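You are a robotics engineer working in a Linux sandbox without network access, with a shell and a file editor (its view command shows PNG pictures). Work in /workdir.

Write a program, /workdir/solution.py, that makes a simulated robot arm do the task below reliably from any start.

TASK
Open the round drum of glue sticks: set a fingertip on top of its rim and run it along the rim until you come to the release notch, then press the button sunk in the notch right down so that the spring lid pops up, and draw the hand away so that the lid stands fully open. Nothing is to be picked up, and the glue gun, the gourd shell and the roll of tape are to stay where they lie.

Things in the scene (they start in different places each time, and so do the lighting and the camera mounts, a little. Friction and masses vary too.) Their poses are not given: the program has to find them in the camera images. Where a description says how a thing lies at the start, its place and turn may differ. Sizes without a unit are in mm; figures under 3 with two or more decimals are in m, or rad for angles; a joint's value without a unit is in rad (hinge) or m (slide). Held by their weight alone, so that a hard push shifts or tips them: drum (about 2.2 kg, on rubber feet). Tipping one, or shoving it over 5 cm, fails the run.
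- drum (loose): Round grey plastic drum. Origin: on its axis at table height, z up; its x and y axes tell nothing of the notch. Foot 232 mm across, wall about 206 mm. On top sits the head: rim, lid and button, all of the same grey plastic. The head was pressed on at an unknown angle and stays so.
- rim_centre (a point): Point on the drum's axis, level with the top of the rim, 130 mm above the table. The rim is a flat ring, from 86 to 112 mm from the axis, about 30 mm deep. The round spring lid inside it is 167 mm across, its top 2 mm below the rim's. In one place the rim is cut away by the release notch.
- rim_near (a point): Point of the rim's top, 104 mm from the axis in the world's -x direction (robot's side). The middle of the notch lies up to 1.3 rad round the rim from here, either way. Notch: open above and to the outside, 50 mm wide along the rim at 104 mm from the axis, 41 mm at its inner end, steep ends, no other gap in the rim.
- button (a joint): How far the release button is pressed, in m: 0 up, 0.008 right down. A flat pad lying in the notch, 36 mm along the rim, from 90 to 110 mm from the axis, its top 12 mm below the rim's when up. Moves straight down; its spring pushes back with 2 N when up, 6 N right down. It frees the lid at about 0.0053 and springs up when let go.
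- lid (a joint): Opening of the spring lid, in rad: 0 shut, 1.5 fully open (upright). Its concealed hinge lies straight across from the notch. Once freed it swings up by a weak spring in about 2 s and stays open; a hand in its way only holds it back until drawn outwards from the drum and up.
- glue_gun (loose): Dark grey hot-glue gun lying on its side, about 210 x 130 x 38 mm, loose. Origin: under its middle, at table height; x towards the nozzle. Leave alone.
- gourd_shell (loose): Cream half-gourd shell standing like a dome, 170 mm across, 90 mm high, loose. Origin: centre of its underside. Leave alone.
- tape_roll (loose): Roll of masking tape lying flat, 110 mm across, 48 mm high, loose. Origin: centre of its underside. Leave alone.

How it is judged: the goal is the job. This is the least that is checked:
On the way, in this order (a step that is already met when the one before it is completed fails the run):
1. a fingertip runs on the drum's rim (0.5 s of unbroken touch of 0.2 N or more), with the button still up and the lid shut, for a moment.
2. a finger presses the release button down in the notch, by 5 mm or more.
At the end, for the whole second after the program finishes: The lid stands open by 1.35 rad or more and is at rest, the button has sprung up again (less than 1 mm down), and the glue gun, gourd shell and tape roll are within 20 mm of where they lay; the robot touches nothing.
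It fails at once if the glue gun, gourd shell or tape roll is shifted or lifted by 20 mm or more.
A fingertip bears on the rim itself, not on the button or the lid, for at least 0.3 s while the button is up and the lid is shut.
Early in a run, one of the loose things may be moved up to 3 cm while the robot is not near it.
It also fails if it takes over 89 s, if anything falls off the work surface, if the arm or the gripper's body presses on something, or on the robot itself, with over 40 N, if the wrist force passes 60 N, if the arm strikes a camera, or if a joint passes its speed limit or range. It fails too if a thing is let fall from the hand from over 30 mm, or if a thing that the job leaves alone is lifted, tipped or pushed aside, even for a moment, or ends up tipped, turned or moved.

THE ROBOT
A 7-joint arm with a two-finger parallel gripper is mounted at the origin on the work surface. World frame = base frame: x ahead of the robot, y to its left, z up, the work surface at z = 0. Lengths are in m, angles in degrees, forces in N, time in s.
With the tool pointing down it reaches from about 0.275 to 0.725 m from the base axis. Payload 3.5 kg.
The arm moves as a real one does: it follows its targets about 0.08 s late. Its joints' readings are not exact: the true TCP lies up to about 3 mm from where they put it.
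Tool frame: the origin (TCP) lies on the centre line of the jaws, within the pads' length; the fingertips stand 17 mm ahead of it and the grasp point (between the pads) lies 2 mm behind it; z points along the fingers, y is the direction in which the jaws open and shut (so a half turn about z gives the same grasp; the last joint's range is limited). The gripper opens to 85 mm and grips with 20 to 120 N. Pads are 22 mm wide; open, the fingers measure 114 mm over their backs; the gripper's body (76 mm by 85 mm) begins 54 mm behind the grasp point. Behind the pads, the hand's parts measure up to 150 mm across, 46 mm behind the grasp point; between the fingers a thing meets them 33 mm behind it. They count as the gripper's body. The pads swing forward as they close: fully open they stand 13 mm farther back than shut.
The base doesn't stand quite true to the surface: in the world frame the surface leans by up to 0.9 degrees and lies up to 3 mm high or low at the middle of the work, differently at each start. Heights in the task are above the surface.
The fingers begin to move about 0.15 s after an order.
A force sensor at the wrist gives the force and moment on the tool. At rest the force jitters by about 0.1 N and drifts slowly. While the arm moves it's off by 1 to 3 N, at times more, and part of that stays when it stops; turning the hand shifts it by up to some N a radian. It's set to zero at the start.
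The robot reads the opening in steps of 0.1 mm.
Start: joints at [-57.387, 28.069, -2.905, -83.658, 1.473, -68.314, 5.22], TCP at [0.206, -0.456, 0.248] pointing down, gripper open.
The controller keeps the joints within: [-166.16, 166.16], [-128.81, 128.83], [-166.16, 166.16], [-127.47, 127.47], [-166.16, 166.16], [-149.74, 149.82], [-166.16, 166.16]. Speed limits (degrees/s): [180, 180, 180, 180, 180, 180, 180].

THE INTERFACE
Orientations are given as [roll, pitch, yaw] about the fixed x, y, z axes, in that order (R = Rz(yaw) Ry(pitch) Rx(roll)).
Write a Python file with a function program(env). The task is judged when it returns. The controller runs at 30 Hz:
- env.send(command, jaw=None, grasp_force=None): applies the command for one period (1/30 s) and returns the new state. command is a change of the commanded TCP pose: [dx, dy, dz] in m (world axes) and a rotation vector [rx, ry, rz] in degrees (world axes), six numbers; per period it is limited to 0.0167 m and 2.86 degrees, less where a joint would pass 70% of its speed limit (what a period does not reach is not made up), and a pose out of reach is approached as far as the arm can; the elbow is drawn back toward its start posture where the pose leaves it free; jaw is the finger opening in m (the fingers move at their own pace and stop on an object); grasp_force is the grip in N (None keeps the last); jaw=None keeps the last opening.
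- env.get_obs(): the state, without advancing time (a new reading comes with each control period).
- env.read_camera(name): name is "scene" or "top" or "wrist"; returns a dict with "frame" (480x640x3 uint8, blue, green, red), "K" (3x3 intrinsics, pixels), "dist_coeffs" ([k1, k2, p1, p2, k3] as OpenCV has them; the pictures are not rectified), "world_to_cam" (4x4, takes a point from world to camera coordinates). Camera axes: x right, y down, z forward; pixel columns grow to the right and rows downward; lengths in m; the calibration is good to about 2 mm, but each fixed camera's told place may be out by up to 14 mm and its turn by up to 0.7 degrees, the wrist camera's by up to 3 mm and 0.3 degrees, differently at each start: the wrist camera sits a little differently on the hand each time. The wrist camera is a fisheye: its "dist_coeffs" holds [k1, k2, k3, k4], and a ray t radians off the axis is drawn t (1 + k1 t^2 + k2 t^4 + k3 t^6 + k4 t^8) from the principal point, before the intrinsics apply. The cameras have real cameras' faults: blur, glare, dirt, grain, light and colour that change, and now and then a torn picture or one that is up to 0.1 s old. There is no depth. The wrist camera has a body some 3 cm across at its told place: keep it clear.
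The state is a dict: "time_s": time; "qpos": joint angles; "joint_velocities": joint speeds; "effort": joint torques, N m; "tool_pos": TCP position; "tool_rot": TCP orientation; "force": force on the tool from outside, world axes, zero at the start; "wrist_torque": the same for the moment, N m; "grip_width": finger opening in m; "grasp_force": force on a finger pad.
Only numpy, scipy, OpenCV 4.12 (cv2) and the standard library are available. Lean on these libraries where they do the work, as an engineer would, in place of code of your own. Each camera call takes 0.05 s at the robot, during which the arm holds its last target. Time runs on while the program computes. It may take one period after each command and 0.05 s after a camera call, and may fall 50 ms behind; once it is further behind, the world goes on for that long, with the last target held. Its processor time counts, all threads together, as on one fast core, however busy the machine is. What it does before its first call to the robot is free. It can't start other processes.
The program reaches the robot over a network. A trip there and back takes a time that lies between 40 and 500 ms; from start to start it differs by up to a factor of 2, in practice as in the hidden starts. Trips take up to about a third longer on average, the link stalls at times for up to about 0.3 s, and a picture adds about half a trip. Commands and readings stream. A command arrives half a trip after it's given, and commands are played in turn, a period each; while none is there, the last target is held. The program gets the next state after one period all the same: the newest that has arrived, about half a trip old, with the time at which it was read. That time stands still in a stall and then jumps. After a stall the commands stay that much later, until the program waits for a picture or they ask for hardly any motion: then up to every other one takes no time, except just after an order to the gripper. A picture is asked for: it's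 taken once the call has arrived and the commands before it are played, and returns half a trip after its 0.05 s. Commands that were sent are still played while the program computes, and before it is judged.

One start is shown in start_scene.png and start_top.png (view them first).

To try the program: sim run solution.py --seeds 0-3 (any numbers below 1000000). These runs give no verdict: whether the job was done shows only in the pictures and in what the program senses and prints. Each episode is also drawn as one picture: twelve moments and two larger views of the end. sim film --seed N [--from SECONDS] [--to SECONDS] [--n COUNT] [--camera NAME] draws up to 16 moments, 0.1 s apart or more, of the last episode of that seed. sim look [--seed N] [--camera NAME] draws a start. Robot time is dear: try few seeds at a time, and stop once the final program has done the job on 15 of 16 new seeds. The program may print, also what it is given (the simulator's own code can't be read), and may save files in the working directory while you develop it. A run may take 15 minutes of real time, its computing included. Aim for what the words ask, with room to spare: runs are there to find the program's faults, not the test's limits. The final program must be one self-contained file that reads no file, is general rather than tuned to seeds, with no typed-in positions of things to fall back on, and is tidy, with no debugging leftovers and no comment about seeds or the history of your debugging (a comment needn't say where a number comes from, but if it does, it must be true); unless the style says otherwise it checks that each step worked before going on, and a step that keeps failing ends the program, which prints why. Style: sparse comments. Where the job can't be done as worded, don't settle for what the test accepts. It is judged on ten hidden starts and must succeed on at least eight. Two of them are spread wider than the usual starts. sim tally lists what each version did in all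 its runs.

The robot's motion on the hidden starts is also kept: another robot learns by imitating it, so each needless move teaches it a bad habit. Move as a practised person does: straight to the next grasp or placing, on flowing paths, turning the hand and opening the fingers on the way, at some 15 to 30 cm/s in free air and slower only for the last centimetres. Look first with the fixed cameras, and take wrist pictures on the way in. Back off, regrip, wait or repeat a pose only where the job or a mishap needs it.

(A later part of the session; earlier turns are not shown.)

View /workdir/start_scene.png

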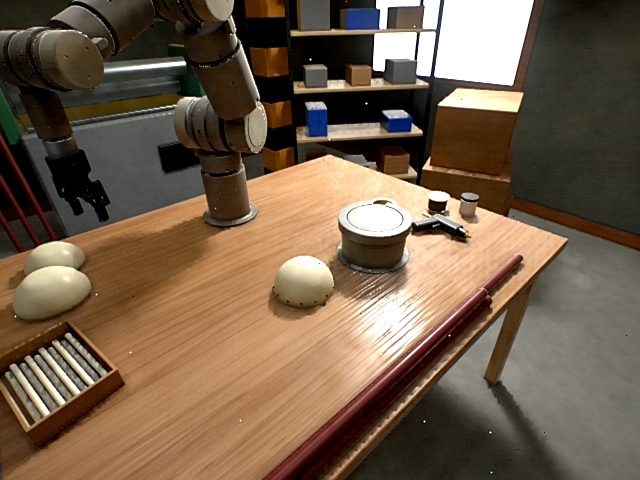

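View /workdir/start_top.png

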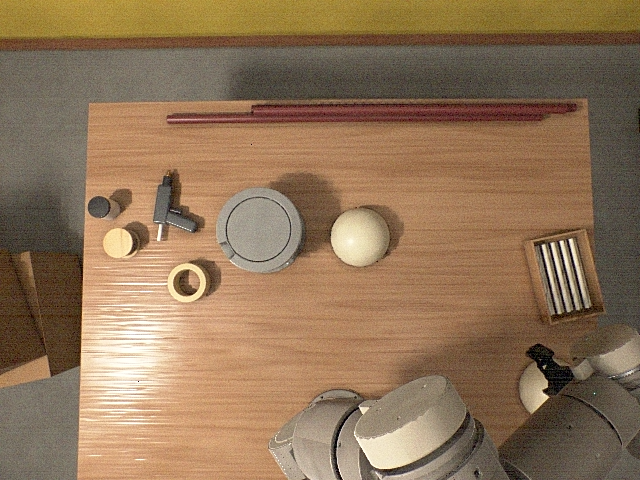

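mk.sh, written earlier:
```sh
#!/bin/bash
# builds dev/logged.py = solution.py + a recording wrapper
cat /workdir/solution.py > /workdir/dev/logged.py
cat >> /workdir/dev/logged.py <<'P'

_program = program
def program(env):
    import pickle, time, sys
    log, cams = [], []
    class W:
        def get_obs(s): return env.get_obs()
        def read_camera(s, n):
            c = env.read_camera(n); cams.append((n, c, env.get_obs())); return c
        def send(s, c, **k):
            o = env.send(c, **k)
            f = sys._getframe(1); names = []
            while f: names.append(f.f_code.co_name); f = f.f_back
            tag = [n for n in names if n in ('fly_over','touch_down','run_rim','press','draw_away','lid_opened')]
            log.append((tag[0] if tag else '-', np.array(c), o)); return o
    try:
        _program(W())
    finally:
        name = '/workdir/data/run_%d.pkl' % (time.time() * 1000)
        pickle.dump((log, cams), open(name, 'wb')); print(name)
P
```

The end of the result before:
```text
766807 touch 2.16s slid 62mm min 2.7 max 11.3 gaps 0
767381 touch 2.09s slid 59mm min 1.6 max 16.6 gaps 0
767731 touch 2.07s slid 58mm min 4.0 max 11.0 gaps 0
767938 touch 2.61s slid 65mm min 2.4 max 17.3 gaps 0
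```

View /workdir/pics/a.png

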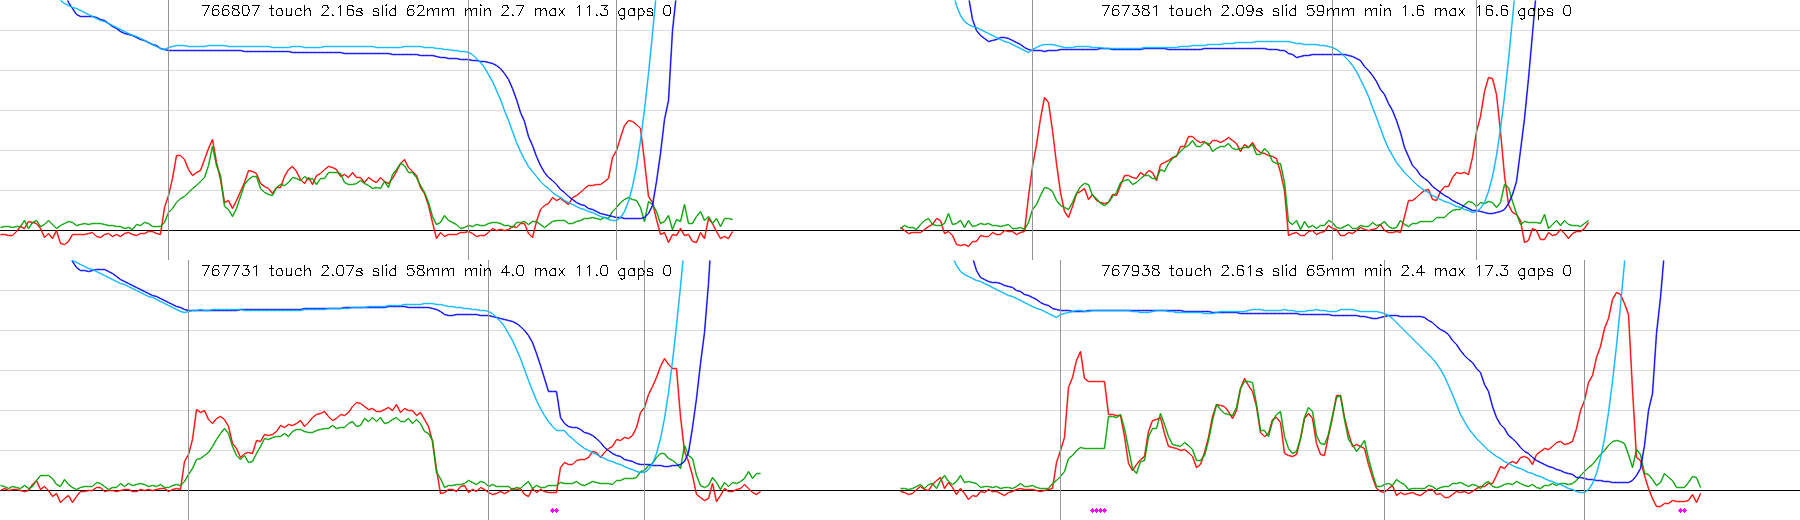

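```bash
cd /workdir; cat > dev/p3.py <<'E'
import pickle,glob,numpy as np,sys
np.set_printoptions(precision=2,suppress=True,linewidth=170)
for k in sys.argv[1:]:
    log,cams=pickle.load(open(glob.glob('data/run_*%s.pkl'%k)[0],'rb'))
    tags=[l[0] for l in log];i0=tags.index('touch_down')
    cmd=np.cumsum([l[1][:3] for l in log],0); pos=np.array([l[2]['tool_pos'] for l in log]);cmd+=pos[i0]-cmd[i0-1]
    T=np.array([l[2]['time_s'] for l in log]);print(np.round(np.diff(T)*120).astype(int))
    ir=tags.index('run_rim')
    for i in list(range(ir-6,ir+32))+list(range(tags.index('press'),tags.index('draw_away')+10,2)):
        print(i,tags[i],'%.3f'%T[i],(cmd[i]-pos[ir])*1e3,(pos[i]-pos[ir])*1e3,log[i][2]['force'])
E
python3 dev/p3.py 767938 767381
```

```text
[ 3  4  4  4  4  3  3  7  4  4  3  3  5  4  4  3  6  3  5  4  4  4  4  4  4  4  3  3  5  3  5  4  5  4  3  4  5  4  4  3  5  3  4  2  6  4  4  5  4  4  3  4  3  6  4  4
  4  4  3  5  4  3  3  4  6  3  5  4  3  4  4  4  5  3  5  3  4  2  6  4 31  4  4  4  4  2  6  2  6  4  4  4  2  3  6  4  4  2  7  4  4  1  7  4  4  4  4  2  3  6  4  5
  3  4  3  6  4  3  5  4  1  4  7  2  4  4  6  1  0  0  0  0 23  4  3  4  5  4  3  5  4  3  5  3  4  4  3  5  5  3  5  4  1  4  7  3  3  5  4  5  3  3  3  6  2  7  4  4
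  1  4  7  1  4  7  2  4  6  3  3  5  5  4  2  5  5  4  2  6  4  4  3  5  4  4  3  4  4  4  3  6  3  4  4  4  4  5  3  4  3  3  5  3  6  4  5  3  2  4  7  3  5  4  3  3
  4  3  6  3  6  4  4  2  5  3  4  5  5  2  5  5  3  5  3  4  4  4  4  4  3  6  3  4  5  2  5  3  5  3  5  5  3  4  4  5  3  3  5  5  2  6  3  4  3  4  1  0  0 17  3  4
  4  3 44  5  4  3  5  4  4  3 31  5  1  7  2  5  3  5 29  5  3  5  4  4  3  4 31  4  4  3  6  3  5  3]
115 touch_down 4.308 [-0.43 -1.12  0.24] [-0.08 -0.01  1.32] [ 0.41 -0.15  0.4 ]
116 touch_down 4.358 [-0.43 -1.12  0.01] [-0.07 -0.    0.95] [ 0.18 -0.19  0.24]
117 touch_down 4.392 [-0.43 -1.12 -0.23] [-0.05 -0.    0.71] [ 0.31 -0.23  0.41]
118 touch_down 4.417 [-0.43 -1.12 -0.46] [-0.05 -0.01  0.52] [ 0.38 -0.17  0.45]
119 touch_down 4.458 [-0.43 -1.12 -0.69] [-0.02  0.    0.24] [0.43 0.39 0.64]
120 touch_down 4.492 [-0.43 -1.12 -0.93] [-0.01  0.01  0.02] [-0.18  0.76  3.86]
121 run_rim 4.500 [-0.45 -1.22 -0.58] [0. 0. 0.] [-0.7   0.95  5.36]
122 run_rim 4.533 [-0.48 -1.43 -0.38] [ 0.01 -0.   -0.02] [-1.65  0.94  7.02]
123 run_rim 4.592 [-0.54 -1.74 -0.28] [ 0.03 -0.01 -0.11] [-3.27  1.47 13.29]
124 run_rim 4.608 [-0.61 -2.15 -0.15] [ 0.03 -0.01 -0.13] [-3.62  1.49 14.51]
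125 run_rim 4.642 [-0.7  -2.67 -0.11] [ 0.03 -0.   -0.16] [-4.26  1.72 16.63]
126 run_rim 4.675 [-0.8  -3.29 -0.1 ] [ 0.03 -0.01 -0.17] [-4.67  1.73 17.74]
127 run_rim 4.725 [-0.91 -4.02 -0.15] [ 0.04 -0.02 -0.13] [-4.4   2.01 14.43]
128 run_rim 4.733 [-1.04 -4.86 -0.14] [ 0.04 -0.02 -0.12] [-4.26  2.11 13.96]
129 run_rim 4.733 [-1.16 -5.8  -0.09] [ 0.04 -0.02 -0.12] [-4.26  2.11 13.96]
130 run_rim 4.733 [-1.3  -6.85 -0.02] [ 0.04 -0.02 -0.12] [-4.26  2.11 13.96]
131 run_rim 4.733 [-1.3  -6.85 -0.02] [ 0.04 -0.02 -0.12] [-4.26  2.11 13.96]
132 run_rim 4.733 [-1.3  -6.85 -0.02] [ 0.04 -0.02 -0.12] [-4.26  2.11 13.96]
133 run_rim 4.925 [-1.3  -6.85 -0.02] [-0.01 -0.29 -0.07] [-2.46  8.38  9.83]
134 run_rim 4.958 [-1.3  -6.85 -0.02] [-0.01 -0.29 -0.07] [-2.49  8.43  9.86]
135 run_rim 4.983 [-1.3  -6.85 -0.02] [-0.01 -0.29 -0.07] [-2.47  8.26  9.74]
136 run_rim 5.017 [-1.3  -6.85 -0.02] [-0.01 -0.29 -0.07] [-2.41  8.64  9.75]
137 run_rim 5.058 [-1.43 -7.95 -0.02] [ 0.01 -0.46 -0.05] [-1.07  7.18  7.17]
138 run_rim 5.092 [-1.54 -9.05 -0.05] [ 0.09 -1.25 -0.02] [0.76 4.73 3.8 ]
139 run_rim 5.117 [ -1.65 -10.16  -0.14] [ 0.05 -2.32 -0.01] [0.59 2.28 2.85]
140 run_rim 5.158 [ -1.74 -11.27  -0.24] [-0.15 -3.87 -0.02] [0.38 1.67 3.65]
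141 run_rim 5.192 [ -1.82 -12.38  -0.29] [-0.21 -4.22 -0.03] [0.76 3.13 4.21]
142 run_rim 5.217 [ -1.89 -13.49  -0.3 ] [-0.19 -4.21 -0.04] [0.15 3.29 4.62]
143 run_rim 5.258 [ -1.94 -14.6   -0.28] [-0.18 -4.29 -0.08] [-1.11  6.17  7.71]
144 run_rim 5.283 [ -1.99 -15.72  -0.2 ] [-0.16 -4.31 -0.1 ] [-2.04  6.94  9.08]
145 run_rim 5.317 [ -2.02 -16.84  -0.12] [-0.17 -4.31 -0.11] [-2.09  6.92  9.21]
146 run_rim 5.350 [ -2.04 -17.96  -0.1 ] [-0.17 -4.39 -0.1 ] [-2.09  8.91  9.55]
147 run_rim 5.375 [ -2.04 -19.07  -0.1 ] [-0.12 -4.69 -0.09] [-0.73  7.76  7.47]
148 run_rim 5.417 [ -2.04 -20.2   -0.16] [-0.14 -5.97 -0.08] [-0.08  6.3   5.89]
149 run_rim 5.458 [ -2.02 -21.32  -0.24] [-0.23 -7.76 -0.11] [-0.17  5.28  5.78]
150 run_rim 5.483 [ -1.99 -22.44  -0.29] [-0.25 -8.77 -0.11] [-0.02  5.24  5.69]
151 run_rim 5.525 [ -1.94 -23.56  -0.3 ] [ -0.28 -10.21  -0.12] [-0.62  4.98  5.34]
152 run_rim 5.558 [ -1.89 -24.68  -0.29] [ -0.37 -11.38  -0.13] [-0.35  5.54  5.52]
202 press 7.217 [ 14.69 -75.25  -0.4 ] [ 11.08 -68.24  -0.84] [-0.25  0.16  0.09]
204 press 7.283 [ 14.69 -75.25  -1.07] [ 12.42 -70.29  -0.74] [-0.26 -0.41  1.01]
206 press 7.358 [ 14.69 -75.25  -2.07] [ 13.7  -72.68  -0.77] [-0.14  0.51  0.17]
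208 press 7.417 [ 14.69 -75.25  -3.07] [ 14.47 -73.98  -0.76] [ 0.28 -0.43 -0.03]
210 press 7.467 [ 14.69 -75.25  -4.07] [ 14.95 -74.54  -0.78] [ 0.16 -0.24 -0.09]
212 press 7.533 [ 14.69 -75.25  -5.07] [ 15.1  -74.46  -0.97] [ 0.1  -0.2   0.14]
214 press 7.617 [ 14.69 -75.25  -6.07] [ 15.03 -74.45  -1.6 ] [-0.17 -0.45  0.51]
216 press 7.683 [ 14.69 -75.25  -7.47] [ 15.67 -74.74  -2.43] [ 0.08 -0.65 -0.04]
218 press 7.733 [ 14.69 -75.25  -9.4 ] [ 16.1  -74.93  -3.04] [-0.14 -0.2  -0.51]
220 press 7.817 [ 14.69 -75.25 -11.87] [ 16.22 -74.79  -4.28] [-0.53 -0.08  0.21]
222 press 7.892 [ 14.69 -75.25 -13.96] [ 15.78 -74.53  -5.67] [-0.33 -0.72  0.2 ]
224 press 7.942 [ 14.69 -75.25 -15.42] [ 15.61 -74.45  -6.59] [-0.4 -0.4  0.2]
226 press 8.000 [ 14.69 -75.25 -16.56] [ 15.62 -74.35  -7.86] [ 0.1  -0.24  0.89]
228 press 8.075 [ 14.69 -75.25 -17.51] [ 15.62 -74.24 -10.17] [-0.42  0.4   1.29]
230 press 8.158 [ 14.69 -75.25 -18.28] [ 15.38 -74.19 -13.39] [ 0.29 -0.65  2.21]
232 press 8.208 [ 14.69 -75.25 -18.92] [ 15.41 -74.2  -14.79] [-0.09  0.17  3.13]
234 press 8.275 [ 14.69 -75.25 -19.44] [ 15.4  -74.18 -16.11] [-0.35  0.    3.97]
236 press 8.350 [ 14.69 -75.25 -19.87] [ 15.41 -74.18 -17.17] [-0.18  0.33  4.52]
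238 press 8.408 [ 14.69 -75.25 -20.27] [ 15.4  -74.17 -17.88] [0.16 0.07 4.33]
240 press 8.492 [ 14.69 -75.25 -20.67] [ 15.4  -74.17 -18.81] [ 0.56 -0.46  4.94]
242 press 8.558 [ 14.69 -75.25 -21.07] [ 15.41 -74.17 -19.33] [-0.18 -0.08  5.62]
244 press 8.617 [ 14.69 -75.25 -21.47] [ 15.4  -74.17 -19.72] [-0.49 -0.16  5.83]
246 press 8.683 [ 14.69 -75.25 -21.87] [ 15.4  -74.18 -20.12] [-0.36  0.16  6.49]
248 press 8.750 [ 14.69 -75.25 -22.27] [ 15.4  -74.18 -20.48] [-0.32  0.03  6.24]
250 press 8.825 [ 14.69 -75.25 -22.67] [ 15.38 -74.2  -20.9 ] [-0.88 -0.32  8.19]
252 draw_away 8.883 [ 14.69 -75.25 -22.78] [ 15.38 -74.27 -21.03] [-1.79  0.6  11.63]
254 draw_away 8.942 [ 14.68 -75.25 -21.67] [ 15.36 -74.32 -21.18] [-2.67  0.77 14.78]
256 draw_away 9.008 [ 14.6  -75.32 -18.54] [ 15.34 -74.4  -21.31] [-3.93  1.26 18.36]
258 draw_away 9.075 [ 14.18 -75.63 -12.82] [ 15.33 -74.48 -21.45] [-4.98  1.55 21.89]
260 draw_away 9.158 [ 12.94 -76.58  -4.47] [ 15.3  -74.56 -21.6 ] [-5.6   1.63 25.11]
[ 2  5  5  2  5  4  5  4  4  3  4  4  3  6  3  5  4  3  3  6  4  3  5  4  3  5  3  5  4  3  5  3  4  5  3  4  4  4  4  3  0 10  3  4  4  4  4  4  5  4  3  4  4  5  4  2
  5  5  3  5  3  4  4  4  5  3  4  5  3  5  4  4  4  3  4  5  4  2  5  5  3  5  3 27  3  4  4  5  3  4  4  4  5  3  5  4  3  3  4  5  4  5  4  3  3  5  3  5  4  4  4  4
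  4  4  4  4  5  3  3  5  4  4  4  4  4  4  5  4  3  3  6  4  4  3  5  3  5  3  4  5  4  2  5  5  3  4  4  4  5  3  5  4  3  5  3  3  6  3  5  3  5  4  3  4  4  5  4  4
  3  4  4  5  3  3  6  2  5  4  4  4  5  2  5  4  4  5  3  5  3  4  4  4  3  5  5  3  5  4  3  5  4  4  4  4  3  4  3  4  4  5  4  5  3  5  3  3  6  3  4  4  4  4  4  3
  6  4  3  4  4  4  4  5  4  4  3  5  3  3  5  4  4  4  4  4  4  4  5  3  5  4  3  4  4  4  5  3  4 23  5  2  6  3  5  2  6 21  4  4  5  4  4  3  4 23  3  4  3  5  5  3
  4 23  5  4  3  5  3  4  5]
111 touch_down 4.025 [ 0.14 -1.2   0.89] [0.06 0.09 1.43] [-1.28  2.2  -0.  ]
112 touch_down 4.058 [ 0.14 -1.2   0.66] [0.12 0.1  1.21] [-0.67  2.41  0.01]
113 touch_down 4.092 [ 0.14 -1.2   0.42] [0.11 0.06 0.94] [-0.71  2.32 -0.4 ]
114 touch_down 4.125 [ 0.14 -1.2   0.19] [0.03 0.03 0.63] [-0.76  1.95 -0.16]
115 touch_down 4.158 [ 0.14 -1.2  -0.04] [-0.03  0.04  0.32] [-0.62  2.22  0.06]
116 touch_down 4.192 [ 0.14 -1.2  -0.28] [-0.04  0.03  0.06] [-1.53  2.09  4.34]
117 run_rim 4.233 [ 0.07 -1.12  0.1 ] [0. 0. 0.] [-3.1   2.73  8.12]
118 run_rim 4.258 [-0.08 -0.96  0.36] [-0.   -0.   -0.04] [-3.81  2.47 10.93]
119 run_rim 4.283 [-0.29 -0.73  0.54] [ 0.02 -0.01 -0.09] [-4.89  2.93 14.13]
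120 run_rim 4.325 [-0.58 -0.42  0.65] [ 0.03 -0.03 -0.13] [-5.83  3.29 16.75]
121 run_rim 4.358 [-0.93 -0.03  0.72] [ 0.03 -0.01 -0.12] [-5.77  2.64 16.09]
122 run_rim 4.392 [-1.35  0.44  0.68] [ 0.02  0.01 -0.06] [-5.4   1.92 12.59]
123 run_rim 4.425 [-1.84  0.99  0.51] [-0.    0.05 -0.  ] [-3.91  0.43  8.47]
124 run_rim 4.458 [-2.39  1.63  0.42] [-0.05  0.1   0.06] [-2.   -0.58  4.88]
125 run_rim 4.492 [-3.01  2.35  0.37] [-0.13  0.21  0.11] [-0.   -0.56  2.45]
126 run_rim 4.525 [-3.69  3.16  0.34] [-0.39  0.64  0.12] [1.31 0.44 1.81]
127 run_rim 4.567 [-4.39  4.02  0.34] [-0.98  1.4   0.09] [ 1.82 -0.15  3.17]
128 run_rim 4.600 [-5.09  4.88  0.38] [-1.41  1.97  0.07] [ 2.26 -1.25  4.77]
129 run_rim 4.625 [-5.77  5.76  0.43] [-1.71  2.38  0.05] [ 2.95 -1.91  4.99]
130 run_rim 4.650 [-6.45  6.64  0.42] [-2.03  2.87  0.06] [ 2.94 -2.39  5.43]
131 run_rim 4.700 [-7.11  7.54  0.4 ] [-2.94  4.23  0.07] [ 2.7  -2.36  4.05]
132 run_rim 4.733 [-7.77  8.44  0.34] [-3.67  5.36  0.1 ] [ 2.25 -1.01  4.67]
133 run_rim 4.767 [-8.42  9.34  0.3 ] [-4.41  6.54  0.12] [ 1.67 -0.98  3.89]
134 run_rim 4.792 [-9.06 10.26  0.25] [-4.95  7.42  0.13] [ 0.95 -0.74  3.65]
135 run_rim 4.833 [-9.69 11.18  0.23] [-5.74  8.81  0.15] [ 1.08 -0.32  3.48]
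136 run_rim 4.858 [-10.31  12.11   0.23] [-6.17  9.58  0.15] [ 1.58 -0.39  3.61]
137 run_rim 4.900 [-10.91  13.05   0.23] [-6.87 10.65  0.12] [ 1.95 -1.13  4.61]
138 run_rim 4.925 [-11.51  14.     0.24] [-7.29 11.21  0.12] [ 2.22 -1.57  4.55]
139 run_rim 4.958 [-12.1   14.95   0.23] [-7.87 11.93  0.1 ] [ 2.64 -2.75  5.78]
140 run_rim 5.000 [-12.68  15.91   0.23] [-8.63 12.88  0.1 ] [ 2.98 -2.84  7.02]
141 run_rim 5.033 [-13.25  16.88   0.24] [-9.26 13.72  0.1 ] [ 3.28 -2.79  6.96]
142 run_rim 5.050 [-13.81  17.86   0.25] [-9.58 14.15  0.11] [ 2.68 -2.48  6.7 ]
143 run_rim 5.092 [-14.36  18.84   0.24] [-10.35  15.29   0.12] [ 3.02 -2.54  6.69]
144 run_rim 5.133 [-14.9   19.83   0.24] [-11.11  16.45   0.12] [ 3.79 -2.55  7.34]
145 run_rim 5.158 [-15.42  20.83   0.25] [-11.55  17.15   0.13] [ 3.22 -3.44  7.07]
146 run_rim 5.192 [-15.94  21.83   0.25] [-12.13  18.07   0.13] [ 3.49 -3.15  7.69]
147 run_rim 5.225 [-16.45  22.84   0.27] [-12.71  18.99   0.13] [ 3.79 -2.46  7.38]
148 run_rim 5.258 [-16.94  23.85   0.27] [-13.27  19.9    0.13] [ 3.59 -2.7   6.44]
192 press 6.725 [-27.14  69.37   0.33] [-27.58  68.75  -0.53] [-0.93  1.35  0.34]
194 press 6.792 [-27.14  69.37  -0.34] [-27.44  70.32  -0.53] [-0.84  2.17 -0.44]
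196 press 6.858 [-27.14  69.37  -1.34] [-27.35  70.9   -0.64] [-0.36  2.78 -0.08]
198 press 6.933 [-27.14  69.37  -2.74] [-27.59  70.44  -1.07] [-0.85  2.22  0.15]
200 press 7.000 [-27.14  69.37  -4.67] [-27.87  70.06  -2.  ] [-0.55  1.79  0.28]
202 press 7.067 [-27.14  69.37  -7.14] [-27.39  70.27  -3.23] [-0.23  1.32  0.26]
204 press 7.133 [-27.14  69.37  -9.8 ] [-26.91  70.58  -4.88] [-1.29  2.55  0.89]
206 press 7.192 [-27.14  69.37 -12.27] [-26.29  70.94  -6.65] [-1.06  2.28 -0.16]
208 press 7.250 [-27.14  69.37 -14.01] [-25.84  71.2   -8.82] [-0.64  1.94  0.02]
210 press 7.325 [-27.14  69.37 -15.28] [-26.38  70.97 -12.13] [-1.18  1.76  1.83]
212 press 7.400 [-27.14  69.37 -16.31] [-26.43  70.94 -14.39] [0.12 2.42 3.89]
214 press 7.467 [-27.14  69.37 -17.17] [-26.45  70.93 -15.7 ] [0.13 2.85 4.79]
216 press 7.517 [-27.14  69.37 -17.87] [-26.47  70.93 -16.41] [-0.31  3.18  5.3 ]
218 press 7.592 [-27.14  69.37 -18.44] [-26.54  70.91 -17.44] [0.47 3.29 3.92]
220 press 7.658 [-27.14  69.37 -18.92] [-26.55  70.89 -18.16] [0.6  3.06 5.62]
222 press 7.725 [-27.14  69.37 -19.32] [-26.58  70.88 -18.79] [1.37 3.66 6.78]
224 press 7.783 [-27.14  69.37 -19.72] [-26.62  70.86 -19.25] [1.56 3.56 7.31]
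226 press 7.867 [-27.14  69.37 -20.12] [-26.69  70.83 -19.85] [2.13 4.36 7.09]
228 draw_away 7.925 [-27.14  69.37 -20.23] [-26.76  70.83 -20.1 ] [ 1.18  4.53 12.47]
230 draw_away 7.992 [-27.15  69.37 -19.06] [-26.85  70.79 -20.31] [ 0.79  5.21 17.52]
232 draw_away 8.067 [-27.29  69.39 -15.78] [-26.88  70.79 -20.4 ] [ 0.13  5.48 19.17]
234 draw_away 8.133 [-27.94  69.44  -9.82] [-26.79  70.8  -20.14] [ 1.46  4.91 12.51]
236 draw_away 8.200 [-29.89  69.59  -1.2 ] [-27.49  70.43 -19.21] [3.76 5.24 3.38]
```

```bash
cd /workdir; cat > solution.py <<'E'
"""Open the glue-stick drum: run the shut fingertips along its rim, press the sunk button, draw away."""
from collections import deque
from dataclasses import dataclass

import cv2
import numpy as np
from scipy.ndimage import gaussian_filter1d
from scipy.optimize import least_squares
from scipy.spatial.transform import Rotation

DT = 1 / 30
UP = np.array([0.0, 0.0, 1.0])

RIM_HEIGHT = 0.130
GAP_R = 0.0848            # dark line between lid and rim
GAP_DEPTH = 0.002
LID_R = 0.0835
NOTCH_HALF = 0.24         # rad
NOTCH_SPREAD = 1.6        # rad searched either side of the robot's side
BUTTON_TOP = 0.012        # below the rim
BUTTON_DOWN = 0.020

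TIP = 0.017               # fingertips ahead of the TCP
HAND_ROW = 262            # the hand is in the wrist picture below this row
MIN_REACH = 0.29
HOVER = 0.040
RUN_ARC = 0.75            # rad from touchdown to the middle of the notch
LAND_R = 0.100
PRESS_R = 0.106           # keeps the backs of the fingers off the notch's inner wall
EDGE_TO_MIDDLE = 0.012    # travel left when the fingertips slip off the rim

AIR_SPEED = 0.28
TURN_SPEED = 1.2          # rad/s
RUN_SPEED = 0.035
TOUCH_SPEED = 0.006
RUN_FORCE = 7.5
TOUCH_FORCE = 2.0
STIFFNESS = 20e3          # N/m, fingertips on the drum
LAG = 4                   # periods from a command to the force it causes
TRIES = 3


class StepFailed(Exception):
    pass


def radial(angle):
    angle = np.asarray(angle)
    return np.stack([np.cos(angle), np.sin(angle), np.zeros_like(angle)], -1)


def bearing(v):
    return np.arctan2(v[1], v[0])


def wrap(angle):
    return (angle + np.pi) % (2 * np.pi) - np.pi


def ease(u):
    u = np.clip(u, 0, 1)
    return u * u * (3 - 2 * u)


def pointing_down(yaw):
    return Rotation.from_euler("xyz", [np.pi, 0, yaw])


@dataclass
class Drum:
    centre: np.ndarray    # on the axis, level with the rim
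    notch: float          # bearing of the notch from the axis

    def tcp(self, from_notch, r, height=0.0):
        """TCP position that puts the fingertips at this angle, radius and height over the rim."""
        return self.centre + r * radial(self.notch + from_notch) + (TIP + height) * UP


# ---------------------------------------------------------------- seeing

class Picture:
    def __init__(self, shot):
        self.K = np.asarray(shot["K"], float)
        self.dist = np.asarray(shot["dist_coeffs"], float)
        self.T = np.asarray(shot["world_to_cam"], float)
        self.eye = np.linalg.inv(self.T)[:3, 3]
        self.on_wrist = len(self.dist) == 4
        self.lens = cv2.fisheye if self.on_wrist else cv2
        self.colour = np.log(cv2.GaussianBlur(shot["frame"], (0, 0), 0.6).astype(np.float32) + 10)
        self.grey = self.colour.mean(2)

    def plan(self, corner, size, cell):
        """Log brightness on a level grid."""
        H = np.column_stack([self.T[:3, :2] * cell, self.T[:3] @ np.append(corner, 1)])
        maps = self.lens.initUndistortRectifyMap(self.K, self.dist, np.linalg.inv(H), np.eye(3),
                                                 size, cv2.CV_32FC1)
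        return cv2.remap(self.grey, *maps, cv2.INTER_LINEAR, borderMode=cv2.BORDER_REPLICATE)

    def sample(self, image, points):
        """Image values at a 2-D array of world points, and which of them the hand leaves in view."""
        local = points.reshape(-1, 1, 3) @ self.T[:3, :3].T + self.T[:3, 3]
        uv = self.lens.projectPoints(local, np.zeros(3), np.zeros(3), self.K, self.dist)[0]
        uv = uv.reshape(*points.shape[:2], 2).astype(np.float32)
        values = cv2.remap(image, uv, None, cv2.INTER_LINEAR, borderMode=cv2.BORDER_REPLICATE)
        return values, (uv[..., 1] < HAND_ROW) | (not self.on_wrist)


def polar(centre, angles, radii):
    return centre + radial(angles)[:, None] * radii[:, None]


def find_ring(pic, middle, half_span):
    """Rough centre of the thin dark ring round the lid, by a matched filter."""
    cell = 0.0025
    corner = middle - np.append(half_span, 0)
    plan = pic.plan(corner, tuple(int(2 * h / cell) for h in half_span), cell)
    plan = cv2.GaussianBlur(plan, (0, 0), 0.5)
    dark = np.minimum(cv2.morphologyEx(plan, cv2.MORPH_BLACKHAT, np.ones((5, 5))) / 0.15, 1)
    off = np.abs(np.hypot(*np.mgrid[-42:43, -42:43]) * cell - GAP_R)
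    line = np.exp(-(off / 0.0025) ** 2)
    beside = 1.0 * (np.abs(off - 0.012) < 0.004)
    kernel = line / line.sum() - beside / beside.sum()
    score = cv2.filter2D(dark, -1, kernel, borderType=cv2.BORDER_CONSTANT)
    return corner + np.append(cv2.minMaxLoc(score)[3], 0) * cell


def fit_ring(pic, centre):
    """Refine the ring's centre (from the wrist also its height); return it and the share that fits."""
    angles = np.linspace(0, 2 * np.pi, 120, endpoint=False)
    offsets = np.linspace(-0.010, 0.010, 51)
    basis = np.column_stack([radial(angles)[:, :2], np.ones_like(angles)])
    blur, slack = (2.5, 0.001) if pic.on_wrist else (4.0, 0.002)
    for _ in range(2):
        profile, visible = pic.sample(pic.grey, polar(centre, angles, GAP_R + offsets))
        dip = gaussian_filter1d(profile, 3 * blur, axis=1) - gaussian_filter1d(profile, blur, axis=1)
        found = offsets[dip.argmax(1)]
        clear = dip.max(1) > 0.015
        if clear.sum() < 10:
            return centre, 0.0
        fit = least_squares(lambda x: (basis @ x - found)[clear], np.zeros(3), lambda x: basis[clear],
                            loss="cauchy", f_scale=slack / 2).x
        centre = centre + np.append(fit[:2], 0)
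        if pic.on_wrist:
            centre = pic.eye + (centre - pic.eye) * GAP_R / (GAP_R + fit[2])
    fits = clear & (np.abs(basis @ fit - found) < slack)
    visible = visible.all(1)
    return centre, fits[visible].sum() / max(visible.sum(), len(angles) / 3)


def find_notch(pic, centre):
    """Bearing of the notch, from the pair of radial edges at its ends, and how well it stands out."""
    pitch = 0.01
    half = round(NOTCH_HALF / pitch)
    angles = np.pi + np.arange(-NOTCH_SPREAD - NOTCH_HALF, NOTCH_SPREAD + NOTCH_HALF, pitch)
    band, visible = pic.sample(pic.grey, polar(centre, angles, np.linspace(0.091, 0.107, 12)))
    slope = gaussian_filter1d(band, 1.2, axis=0, order=1)
    edge = np.abs(np.median(slope, axis=1)) * visible.all(1)
    busy = np.convolve(edge, np.ones(2 * half + 1) / (2 * half + 1), "valid")
    score = np.cbrt(edge[:-2 * half] * edge[2 * half:] * busy)
    best = score.argmax()
    rival = score[np.abs(np.arange(len(score)) - best) > 2 * half].max()
    return angles[best + half], score[best] / max(rival, 0.003)


def see_drum(arm, cameras, middle, half_span):
    """Take pictures until one shows ring and notch clearly; return the best sighting and its merit."""
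    best, merit = None, 0.0
    for name in cameras:
        pic = arm.look(name)
        centre, share = fit_ring(pic, find_ring(pic, middle, half_span))
        if share < 0.5 or abs(centre[2] - RIM_HEIGHT) > 0.02:
            continue
        notch, contrast = find_notch(pic, centre)
        quality = share * min(contrast / 2, 1)
        if quality > merit:
            best, merit = Drum(centre + GAP_DEPTH * UP, notch), quality
        if merit > 0.85:
            break
    if best is None:
        raise StepFailed(f"no drum with a shut lid in the pictures ({', '.join(cameras)})")
    return best, merit


def sticks_showing(pic, drum):
    """The shut lid is plain, the glue sticks under it are not."""
    disc = pic.plan(drum.centre - [0.05, 0.05, 0], (40, 40), 0.0025)
    detail = cv2.GaussianBlur(disc, (0, 0), 1.0) - cv2.GaussianBlur(disc, (0, 0), 3.0)
    return np.median(np.abs(detail)) > 0.015


def lid_angle(pic, drum):
    """Opening of the raised lid: the tilt at which its outline best follows edges in the picture."""
    tilts = np.arange(0.5, 1.7, 0.02)
    around = np.linspace(-2.0, 2.0, 60)
    out, across = radial(drum.notch), radial(drum.notch + np.pi / 2)
    hinge = drum.centre - LID_R * out - 0.004 * UP
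    along = (np.cos(tilts)[:, None] * out + np.sin(tilts)[:, None] * UP)[:, None]
    spokes = np.cos(around)[:, None] * along + np.sin(around)[:, None] * across
    inside, outside = (pic.sample(pic.colour, hinge + LID_R * along + (LID_R + d) * spokes)[0]
                       for d in (-0.003, 0.003))
    step = gaussian_filter1d(inside - outside, 2, axis=1)
    return tilts[np.minimum(np.linalg.norm(step, axis=2), 0.3).mean(1).argmax()]


# ---------------------------------------------------------------- moving

class Arm:
    """Keeps the tool pointing down; `target` is where the TCP will read once it has caught up."""

    def __init__(self, env):
        self.env = env
        self.obs = env.get_obs()
        self.target = self.pos
        self.rot = Rotation.from_euler("xyz", self.obs["tool_rot"], degrees=True)
        self.yaw = np.radians(self.obs["tool_rot"][2])
        self.zero = np.zeros(3)
        self.forces = deque([self.zero], maxlen=15)
        self.rises = deque(maxlen=LAG)
        self.silent = 0
        self.stalled = False

    @property
    def pos(self):
        return np.array(self.obs["tool_pos"], float)

    @property
    def force(self):
        return self.obs["force"] - self.zero

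    def tare(self):
        self.zero = np.median(self.forces, axis=0)

    def step(self, target, rot=None, jaw=None):
        rot = self.rot if rot is None else rot
        shift, turn = target - self.target, (rot * self.rot.inv()).as_rotvec(degrees=True)
        then = self.obs["time_s"]
        self.obs = self.env.send([*shift, *turn], jaw=jaw)
        self.target, self.rot = target, rot
        self.forces.append(self.obs["force"])
        self.rises.append(shift[2])
        self.silent = self.silent + 1 if self.obs["time_s"] <= then else 0
        self.stalled |= self.silent >= 3

    def look(self, name):
        shot = self.env.read_camera(name)
        self.obs = self.env.get_obs()
        self.rises.clear()
        self.silent, self.stalled = 0, False
        return Picture(shot)

    def feel(self, target):
        """A step near contact. After a link stall, waiting for a picture clears the queued commands."""
        self.step(target)
        if self.stalled:
            self.look("wrist")

    def hold(self, seconds):
        for _ in range(round(seconds / DT)):
            self.step(self.target)

    def sweep(self, via, goal, speed, yaw=None, end_speed=0.0, jaw=None, stop_force=np.inf):
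        """Follow a curve bent towards `via`, turning on the way; False if a touch cut it short."""
        u = np.linspace(0, 1, 200)[:, None]
        curve = (1 - u) ** 2 * self.target + 2 * u * (1 - u) * via + u ** 2 * goal
        reach = np.linalg.norm(curve[:, :2], axis=1, keepdims=True)
        curve[:, :2] *= np.maximum(min(MIN_REACH, reach[0, 0], reach[-1, 0]) / reach, 1)
        arc = np.append(0, np.cumsum(np.linalg.norm(np.diff(curve, axis=0), axis=1)))

        yaw0 = self.yaw
        turn = 0.0 if yaw is None else yaw - yaw0
        tilt = (self.rot * pointing_down(yaw0).inv()).as_rotvec()
        ramp = min(0.6, 0.2 + 2.5 * arc[-1])
        duration = ramp + max(ramp, arc[-1] / speed, abs(turn) / TURN_SPEED)
        t = np.arange(1, round(duration / DT) + 1) * DT
        tail = ease((t[-1] - t) / ramp)
        done = np.cumsum(ease(t / ramp) * tail)
        done /= done[-1]
        creep = np.cumsum(end_speed * DT * (1 - tail))

        for share, s in zip(done, done * (arc[-1] - creep[-1]) + creep):
            self.yaw = yaw0 + share * turn
            rot = Rotation.from_rotvec(tilt * (1 - share)) * pointing_down(self.yaw)
            self.step(np.array([np.interp(s, arc, c) for c in curve.T]), rot, jaw)
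            jaw = None
            if self.force[2] > stop_force:
                return False
        return True


# ---------------------------------------------------------------- the job

def approach_for(drum):
    """Sense of the run and hand yaw: the camera leads along the rim, clear of the lid's swing."""
    azimuth = bearing(drum.tcp(0, PRESS_R))
    sense = 1 if np.cos(drum.notch + np.pi / 2 - azimuth) > 0 else -1
    return sense, azimuth + wrap(drum.notch + sense * np.pi / 2 - azimuth)


def fly_over(arm, drum):
    """Come in above the touchdown point, shutting the fingers, and measure the drum from the wrist."""
    for _ in range(TRIES):
        sense, yaw = approach_for(drum)
        goal = drum.tcp(-sense * RUN_ARC, LAND_R, HOVER)
        arm.sweep(np.append(goal[:2], max(arm.target[2], goal[2])), goal, AIR_SPEED, yaw, jaw=0.0)
        expected = drum.notch
        drum, merit = see_drum(arm, ["wrist"] * TRIES, drum.centre, (0.18, 0.18))
        arm.target = arm.pos
        if merit > 0.5 and abs(drum.notch - expected) < 0.3:
            return drum, sense
    raise StepFailed("the wrist pictures do not settle where the notch is")


def touch_down(arm, drum, sense):
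    yaw = arm.yaw + wrap(drum.notch + sense * np.pi / 2 - arm.yaw)
    goal = drum.tcp(-sense * RUN_ARC, LAND_R, 0.005)
    arm.tare()
    if not arm.sweep(goal + 0.02 * UP, goal, 0.15, yaw, TOUCH_SPEED, stop_force=5.0):
        return
    arm.tare()
    while arm.force[2] < TOUCH_FORCE:
        if arm.target[2] < goal[2] - 0.015:
            raise StepFailed("the fingertips did not meet the rim")
        arm.feel(arm.target - TOUCH_SPEED * DT * UP)


def run_rim(arm, drum, sense):
    """Slide along the rim until it ends under the fingertips; return the TCP's height on the rim."""
    def along(p):
        return sense * wrap(bearing(p - drum.centre) - drum.notch) * PRESS_R

    s, goal, speed = along(arm.target), 0.0, 0.0
    level, touching, longest = arm.pos[2], 0, 0
    for _ in range(round(8 / DT)):
        touching = touching + 1 if arm.force[2] > TOUCH_FORCE else 0
        longest = max(longest, touching)
        if touching:
            level = arm.pos[2]
            goal = max(0.0, along(arm.pos) + EDGE_TO_MIDDLE)
        elif goal - s < 1e-4:
            if longest * DT < 0.7:
                raise StepFailed("the fingertips did not stay on the rim")
            return level
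        if goal > 0.04:
            break
        if np.linalg.norm(arm.force[:2]) > 22:
            raise StepFailed("the fingertips caught on the rim")

        # Commands still under way count as force to come, or the delay would set up a bounce.
        coming = arm.force[2] - STIFFNESS * sum(arm.rises)
        height = arm.target[2] + 0.25 * (coming - RUN_FORCE) / STIFFNESS
        left = max(goal - s, 0.0)
        speed = min(speed + 0.1 * DT, RUN_SPEED, np.sqrt(0.3 * left))
        s += min(speed * DT, left)
        r = np.interp(s, [-RUN_ARC * PRESS_R, 0], [LAND_R, PRESS_R])
        arm.feel(np.append(drum.tcp(sense * s / PRESS_R, r)[:2], height))
    raise StepFailed("no notch was felt along the rim")


def press(arm, level):
    """Push the button down to its stop; return how far it went."""
    speed = 0.0
    while True:
        depth, ordered = level - arm.pos[2], level - arm.target[2]
        at_stop = depth > BUTTON_DOWN - 0.001 and arm.force[2] > 9
        if at_stop or arm.force[2] > 18 or ordered > BUTTON_DOWN + 0.005:
            return max(depth - BUTTON_TOP, 0.0)
        limit = np.interp(ordered, [BUTTON_TOP - 0.002, BUTTON_TOP + 0.002, BUTTON_DOWN - 0.001],
                          [0.040, 0.020, TOUCH_SPEED])
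        speed = min(speed + 0.12 * DT, limit if depth > 0.0003 else 0.012)
        arm.feel(arm.target - speed * DT * UP)


def draw_away(arm, drum):
    goal = drum.tcp(0, PRESS_R + 0.065, 0.06)
    arm.sweep(np.append(arm.target[:2], goal[2] - 0.03), goal, 0.2)


def lid_opened(arm, drum):
    """Watch the lid come to rest upright; False if it stays shut."""
    last, shut = 0.0, 0
    for _ in range(10):
        arm.hold(0.25)
        pic = arm.look("wrist")
        if sticks_showing(pic, drum):
            angle = lid_angle(pic, drum)
            if angle > 1.4 and abs(angle - last) < 0.03:
                return True
            last, shut = angle, 0
        else:
            shut += 1
            if shut == 4:
                return False
    raise StepFailed(f"the lid is free but was not seen at rest upright (last at {last:.2f} rad)")


def open_drum(arm):
    table_middle = np.array([0.55, 0.0, RIM_HEIGHT])
    drum, _ = see_drum(arm, ["top", "top", "scene", "scene"], table_middle, (0.42, 0.6))
    for _ in range(TRIES):
        drum, sense = fly_over(arm, drum)
        try:
            touch_down(arm, drum, sense)
            level = run_rim(arm, drum, sense)
        except StepFailed as why:
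            print(f"Lifting off: {why}.")
            arm.sweep(arm.target + HOVER / 2 * UP, arm.target + HOVER * UP, 0.15)
            continue
        stroke = press(arm, level)
        draw_away(arm, drum)
        if lid_opened(arm, drum):
            print(f"Done: button pressed {stroke * 1000:.1f} mm, lid seen at rest upright.")
            return
        print(f"The lid stayed shut after a press of {stroke * 1000:.1f} mm.")
    raise StepFailed(f"the drum is still shut after {TRIES} tries")


def program(env):
    try:
        open_drum(Arm(env))
    except StepFailed as why:
        print(f"Stopped: {why}.")
E
cat > dev/t_vis2.py <<'E'
import pickle,glob,cv2,numpy as np,sys
sys.path.insert(0,'.')
from solution import *
np.set_printoptions(precision=4,suppress=True,linewidth=170)
M=np.array([.55,0,.13])
def det(pic,drum):
    disc = pic.plan(drum.centre - [0.05, 0.05, 0], (40, 40), 0.0025)
    return np.median(np.abs(cv2.GaussianBlur(disc, (0, 0), 1.0) - cv2.GaussianBlur(disc, (0, 0), 3.0)))
for f in sorted(glob.glob('data/run_*'))[-int(sys.argv[1]):]:
    log,cams=pickle.load(open(f,'rb'))
    p=Picture(cams[0][1]);c0,sh0=fit_ring(p,find_ring(p,M,(.42,.6)));n0,q0=find_notch(p,c0)
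    w=[(cc,o) for n,cc,o in cams if n=='wrist']
    p=Picture(w[0][0]);c,sh=fit_ring(p,find_ring(p,c0,(.18,.18)));n,q=find_notch(p,c);d=Drum(c+GAP_DEPTH*UP,n)
    tags=[l[0] for l in log]; zt=log[tags.index('run_rim')][2]['tool_pos'][2]-TIP
    ta=log[max(i for i,t in enumerate(tags) if t=='draw_away')][2]['time_s']
    late=[Picture(cc) for cc,o in w if o['time_s']>ta]
    print(f[-10:-4],''.join(x[0][0] for x in cams),'top %.2f q%.0f wrist %.2f q%.0f'%(sh0,q0,sh,q),c[:2],'shift',np.round((c-c0)[:2]*1e3),'notch %.2f d%.2f zerr %.1f shutdet %.3f opendet %.3f'%(n-np.pi,n-n0,(zt-d.centre[2])*1e3,det(p,d),min(det(x,d) for x in late)),[round(float(lid_angle(x,d)),2) for x in late])
E
python3 dev/t_vis2.py 4; dev/mk.sh; sim run dev/logged.py --seeds 11-13;  sim run dev/logged.py --seeds 2; python3 dev/t_vis2.py 4; python3 dev/plot.py 4
```

View /workdir/pics/a.png

```text
766807 twwwwww top 0.99 q11 wrist 1.00 q14 [ 0.6446 -0.0714] shift [-6.  1.] notch 0.68 d0.01 zerr -0.6 shutdet 0.001 opendet 0.048 [0.78, 1.02, 1.28, 1.48, 1.48]
767381 twwwwww top 0.94 q9 wrist 0.99 q13 [0.5226 0.1495] shift [  7. -16.] notch -0.08 d0.01 zerr 2.2 shutdet 0.002 opendet 0.039 [0.78, 1.04, 1.28, 1.48, 1.48]
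767731 twwwwww top 0.99 q15 wrist 0.99 q5 [ 0.6562 -0.1406] shift [-1.  7.] notch -1.26 d0.00 zerr -1.1 shutdet 0.002 opendet 0.100 [0.8, 1.04, 1.28, 1.52, 1.52]
767938 twwwwww top 0.96 q8 wrist 0.98 q35 [0.5707 0.0395] shift [-11.  -2.] notch 0.65 d0.00 zerr 1.0 shutdet 0.003 opendet 0.048 [0.78, 1.08, 1.36, 1.48, 1.48]
seed 11: ran (12.88 s)
  peaks (forces smoothed over 0.04 s; joint_speed as a share of its limit): {'wrist_N': 18.22, 'joint_speed': 0.18}
  printed:
    Done: button pressed 7.8 mm, lid seen at rest upright.
    /workdir/data/run_1799223942443.pkl
seed 12: ran (13.27 s)
  peaks (forces smoothed over 0.04 s; joint_speed as a share of its limit): {'wrist_N': 23.65, 'joint_speed': 0.21}
  printed:
    Done: button pressed 8.2 mm, lid seen at rest upright.
    /workdir/data/run_1799223942653.pkl
seed 13: ran (14.0 s)
  peaks (forces smoothed over 0.04 s; joint_speed as a share of its limit): {'wrist_N': 19.38, 'joint_speed': 0.22}
  printed:
    Done: button pressed 8.0 mm, lid seen at rest upright.
    /workdir/data/run_1799223943834.pkl
seed 11 drawn, picture: /workdir/pics/film_13_11.png
seed 12 drawn, picture: /workdir/pics/film_13_12.png
seed 13 drawn, picture: /workdir/pics/film_13_13.png
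3 run
seed 2: ran (13.41 s)
  peaks (forces smoothed over 0.04 s; joint_speed as a share of its limit): {'wrist_N': 21.65, 'joint_speed': 0.21}
  printed:
    Done: button pressed 8.0 mm, lid seen at rest upright.
    /workdir/data/run_1799223963571.pkl
seed 2 drawn, picture: /workdir/pics/film_14_2.png
1 run
942443 twwwwww top 0.98 q4 wrist 0.99 q11 [0.6211 0.0817] shift [15. -5.] notch -1.07 d-0.01 zerr 0.8 shutdet 0.002 opendet 0.096 [0.94, 1.18, 1.42, 1.44]
942653 twwwww top 0.93 q8 wrist 0.91 q14 [0.4605 0.2612] shift [  1. -10.] notch -0.01 d0.00 zerr -1.3 shutdet 0.004 opendet 0.077 [0.94, 1.18, 1.42, 1.44]
943834 twwwwwww top 1.00 q5 wrist 1.00 q52 [0.6421 0.2193] shift [-12. -16.] notch -1.24 d0.01 zerr 0.6 shutdet 0.002 opendet 0.108 [0.94, 1.2, 1.44, 1.48, 1.48]
963571 twwwwww top 0.96 q8 wrist 0.98 q35 [0.5707 0.0395] shift [-11.  -2.] notch 0.65 d0.00 zerr 1.0 shutdet 0.003 opendet 0.049 [1.0, 1.26, 1.46, 1.48]
942443 touch 2.20s slid 62mm min 3.2 max 13.3 gaps 0
942653 touch 2.09s slid 58mm min 2.5 max 15.3 gaps 0
943834 touch 2.50s slid 63mm min 2.3 max 15.3 gaps 0
963571 touch 2.77s slid 70mm min 1.1 max 16.6 gaps 0
```

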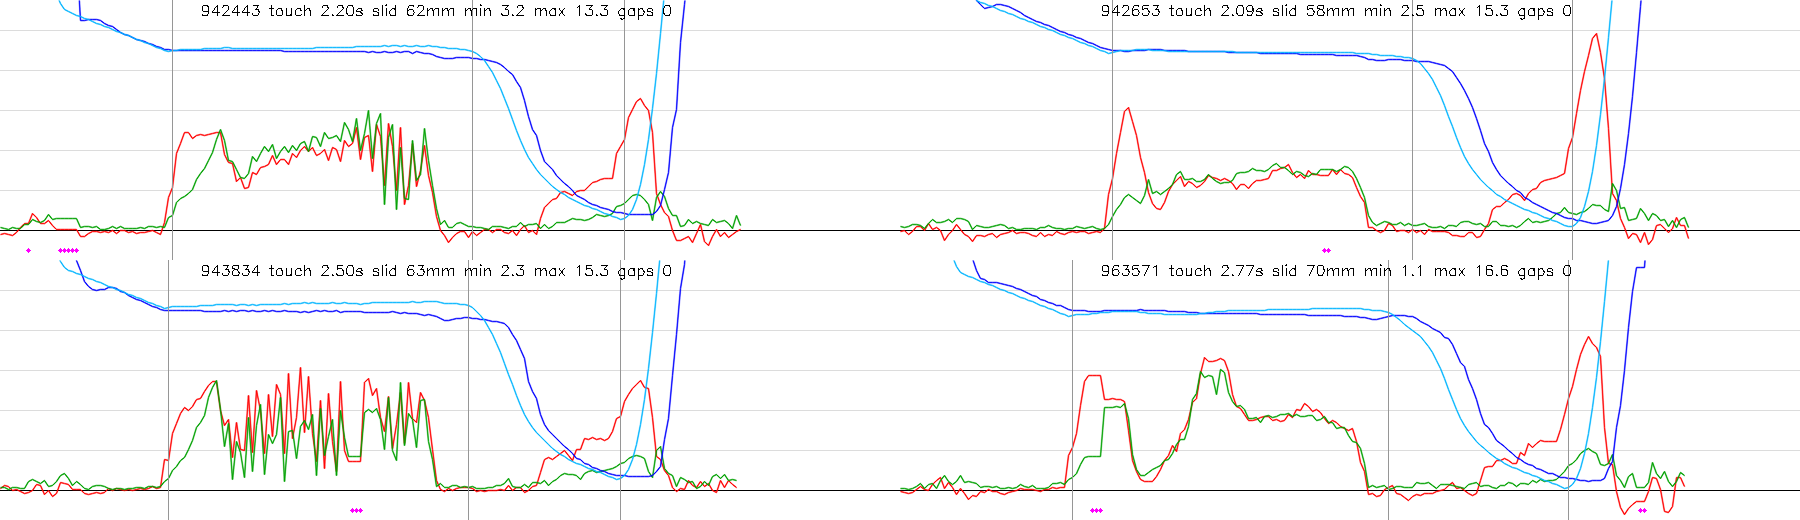

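```bash
cd /workdir; python3 - <<'E'
s=open('solution.py').read()
s=s.replace('''    s, goal, speed = along(arm.target), 0.0, 0.0
''','''    s, goal = along(arm.target), 0.0
    speed, top_speed = 0.0, RUN_SPEED
''')
s=s.replace('''        coming = arm.force[2] - STIFFNESS * sum(arm.rises)
        height = arm.target[2] + 0.25 * (coming - RUN_FORCE) / STIFFNESS
        left = max(goal - s, 0.0)
        speed = min(speed + 0.1 * DT, RUN_SPEED, np.sqrt(0.3 * left))
''','''        excess = arm.force[2] - STIFFNESS * sum(arm.rises) - RUN_FORCE
        height = arm.target[2] + (0.12 if excess > 0 else 0.3) * excess / STIFFNESS
        if speed > JUDDER_SPEED and arm.judder > 3:
            top_speed = max(0.85 * speed, JUDDER_SPEED)
        left = max(goal - s, 0.0)
        speed = min(speed + 0.05 * DT, top_speed, np.sqrt(0.3 * left))
''')
s=s.replace('''RUN_SPEED = 0.035
''','''RUN_SPEED = 0.035
JUDDER_SPEED = 0.016      # least speed to which a juddering fingertip is slowed
''')
s=s.replace('''    def tare(self):''','''    @property
    def judder(self):
        return np.median(np.abs(np.diff(np.array(self.forces)[-5:, 2], 2)))

    def tare(self):''')
s=s.replace("angle > 1.4 and","angle > 1.37 and")
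open('solution.py','w').write(s)
E
dev/mk.sh; sim run dev/logged.py --seeds 11-13;  sim run dev/logged.py --seeds 2; python3 dev/t_vis2.py 4; python3 dev/plot.py 4
```

View /workdir/pics/a.png

```text
seed 11: ran (13.62 s)
  peaks (forces smoothed over 0.04 s; joint_speed as a share of its limit): {'wrist_N': 19.29, 'joint_speed': 0.18}
  printed:
    Done: button pressed 7.7 mm, lid seen at rest upright.
    /workdir/data/run_1799224029750.pkl
seed 12: ran (13.41 s)
  peaks (forces smoothed over 0.04 s; joint_speed as a share of its limit): {'wrist_N': 23.18, 'joint_speed': 0.21}
  printed:
    Done: button pressed 7.9 mm, lid seen at rest upright.
    /workdir/data/run_1799224029201.pkl
seed 13: ran (16.12 s)
  peaks (forces smoothed over 0.04 s; joint_speed as a share of its limit): {'wrist_N': 19.57, 'joint_speed': 0.22}
  printed:
    Done: button pressed 7.8 mm, lid seen at rest upright.
    /workdir/data/run_1799224033059.pkl
seed 11 drawn, picture: /workdir/pics/film_17_11.png
seed 12 drawn, picture: /workdir/pics/film_17_12.png
seed 13 drawn, picture: /workdir/pics/film_17_13.png
3 run
seed 2: ran (13.36 s)
  peaks (forces smoothed over 0.04 s; joint_speed as a share of its limit): {'wrist_N': 21.1, 'joint_speed': 0.21}
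  printed:
    Done: button pressed 8.1 mm, lid seen at rest upright.
    /workdir/data/run_1799224052721.pkl
seed 2 drawn, picture: /workdir/pics/film_18_2.png
1 run
029201 twwwww top 0.93 q8 wrist 0.91 q14 [0.4605 0.2612] shift [  1. -10.] notch -0.01 d0.00 zerr -1.3 shutdet 0.004 opendet 0.080 [0.94, 1.2, 1.42, 1.44]
029750 twwwwww top 0.98 q4 wrist 0.99 q11 [0.6211 0.0817] shift [15. -5.] notch -1.07 d-0.01 zerr 0.8 shutdet 0.002 opendet 0.096 [0.94, 1.18, 1.42, 1.44]
033059 twwwwww top 1.00 q5 wrist 1.00 q52 [0.6421 0.2193] shift [-12. -16.] notch -1.24 d0.01 zerr 0.6 shutdet 0.002 opendet 0.109 [0.94, 1.3, 1.48, 1.48]
052721 twwwwww top 0.96 q8 wrist 0.98 q35 [0.5707 0.0395] shift [-11.  -2.] notch 0.65 d0.00 zerr 1.0 shutdet 0.003 opendet 0.050 [0.96, 1.22, 1.48, 1.48]
029201 touch 2.30s slid 59mm min 4.2 max 15.9 gaps 0
029750 touch 2.61s slid 62mm min 6.2 max 15.0 gaps 0
033059 touch 4.46s slid 62mm min 3.5 max 14.9 gaps 0
052721 touch 2.77s slid 64mm min 2.8 max 14.3 gaps 0
```

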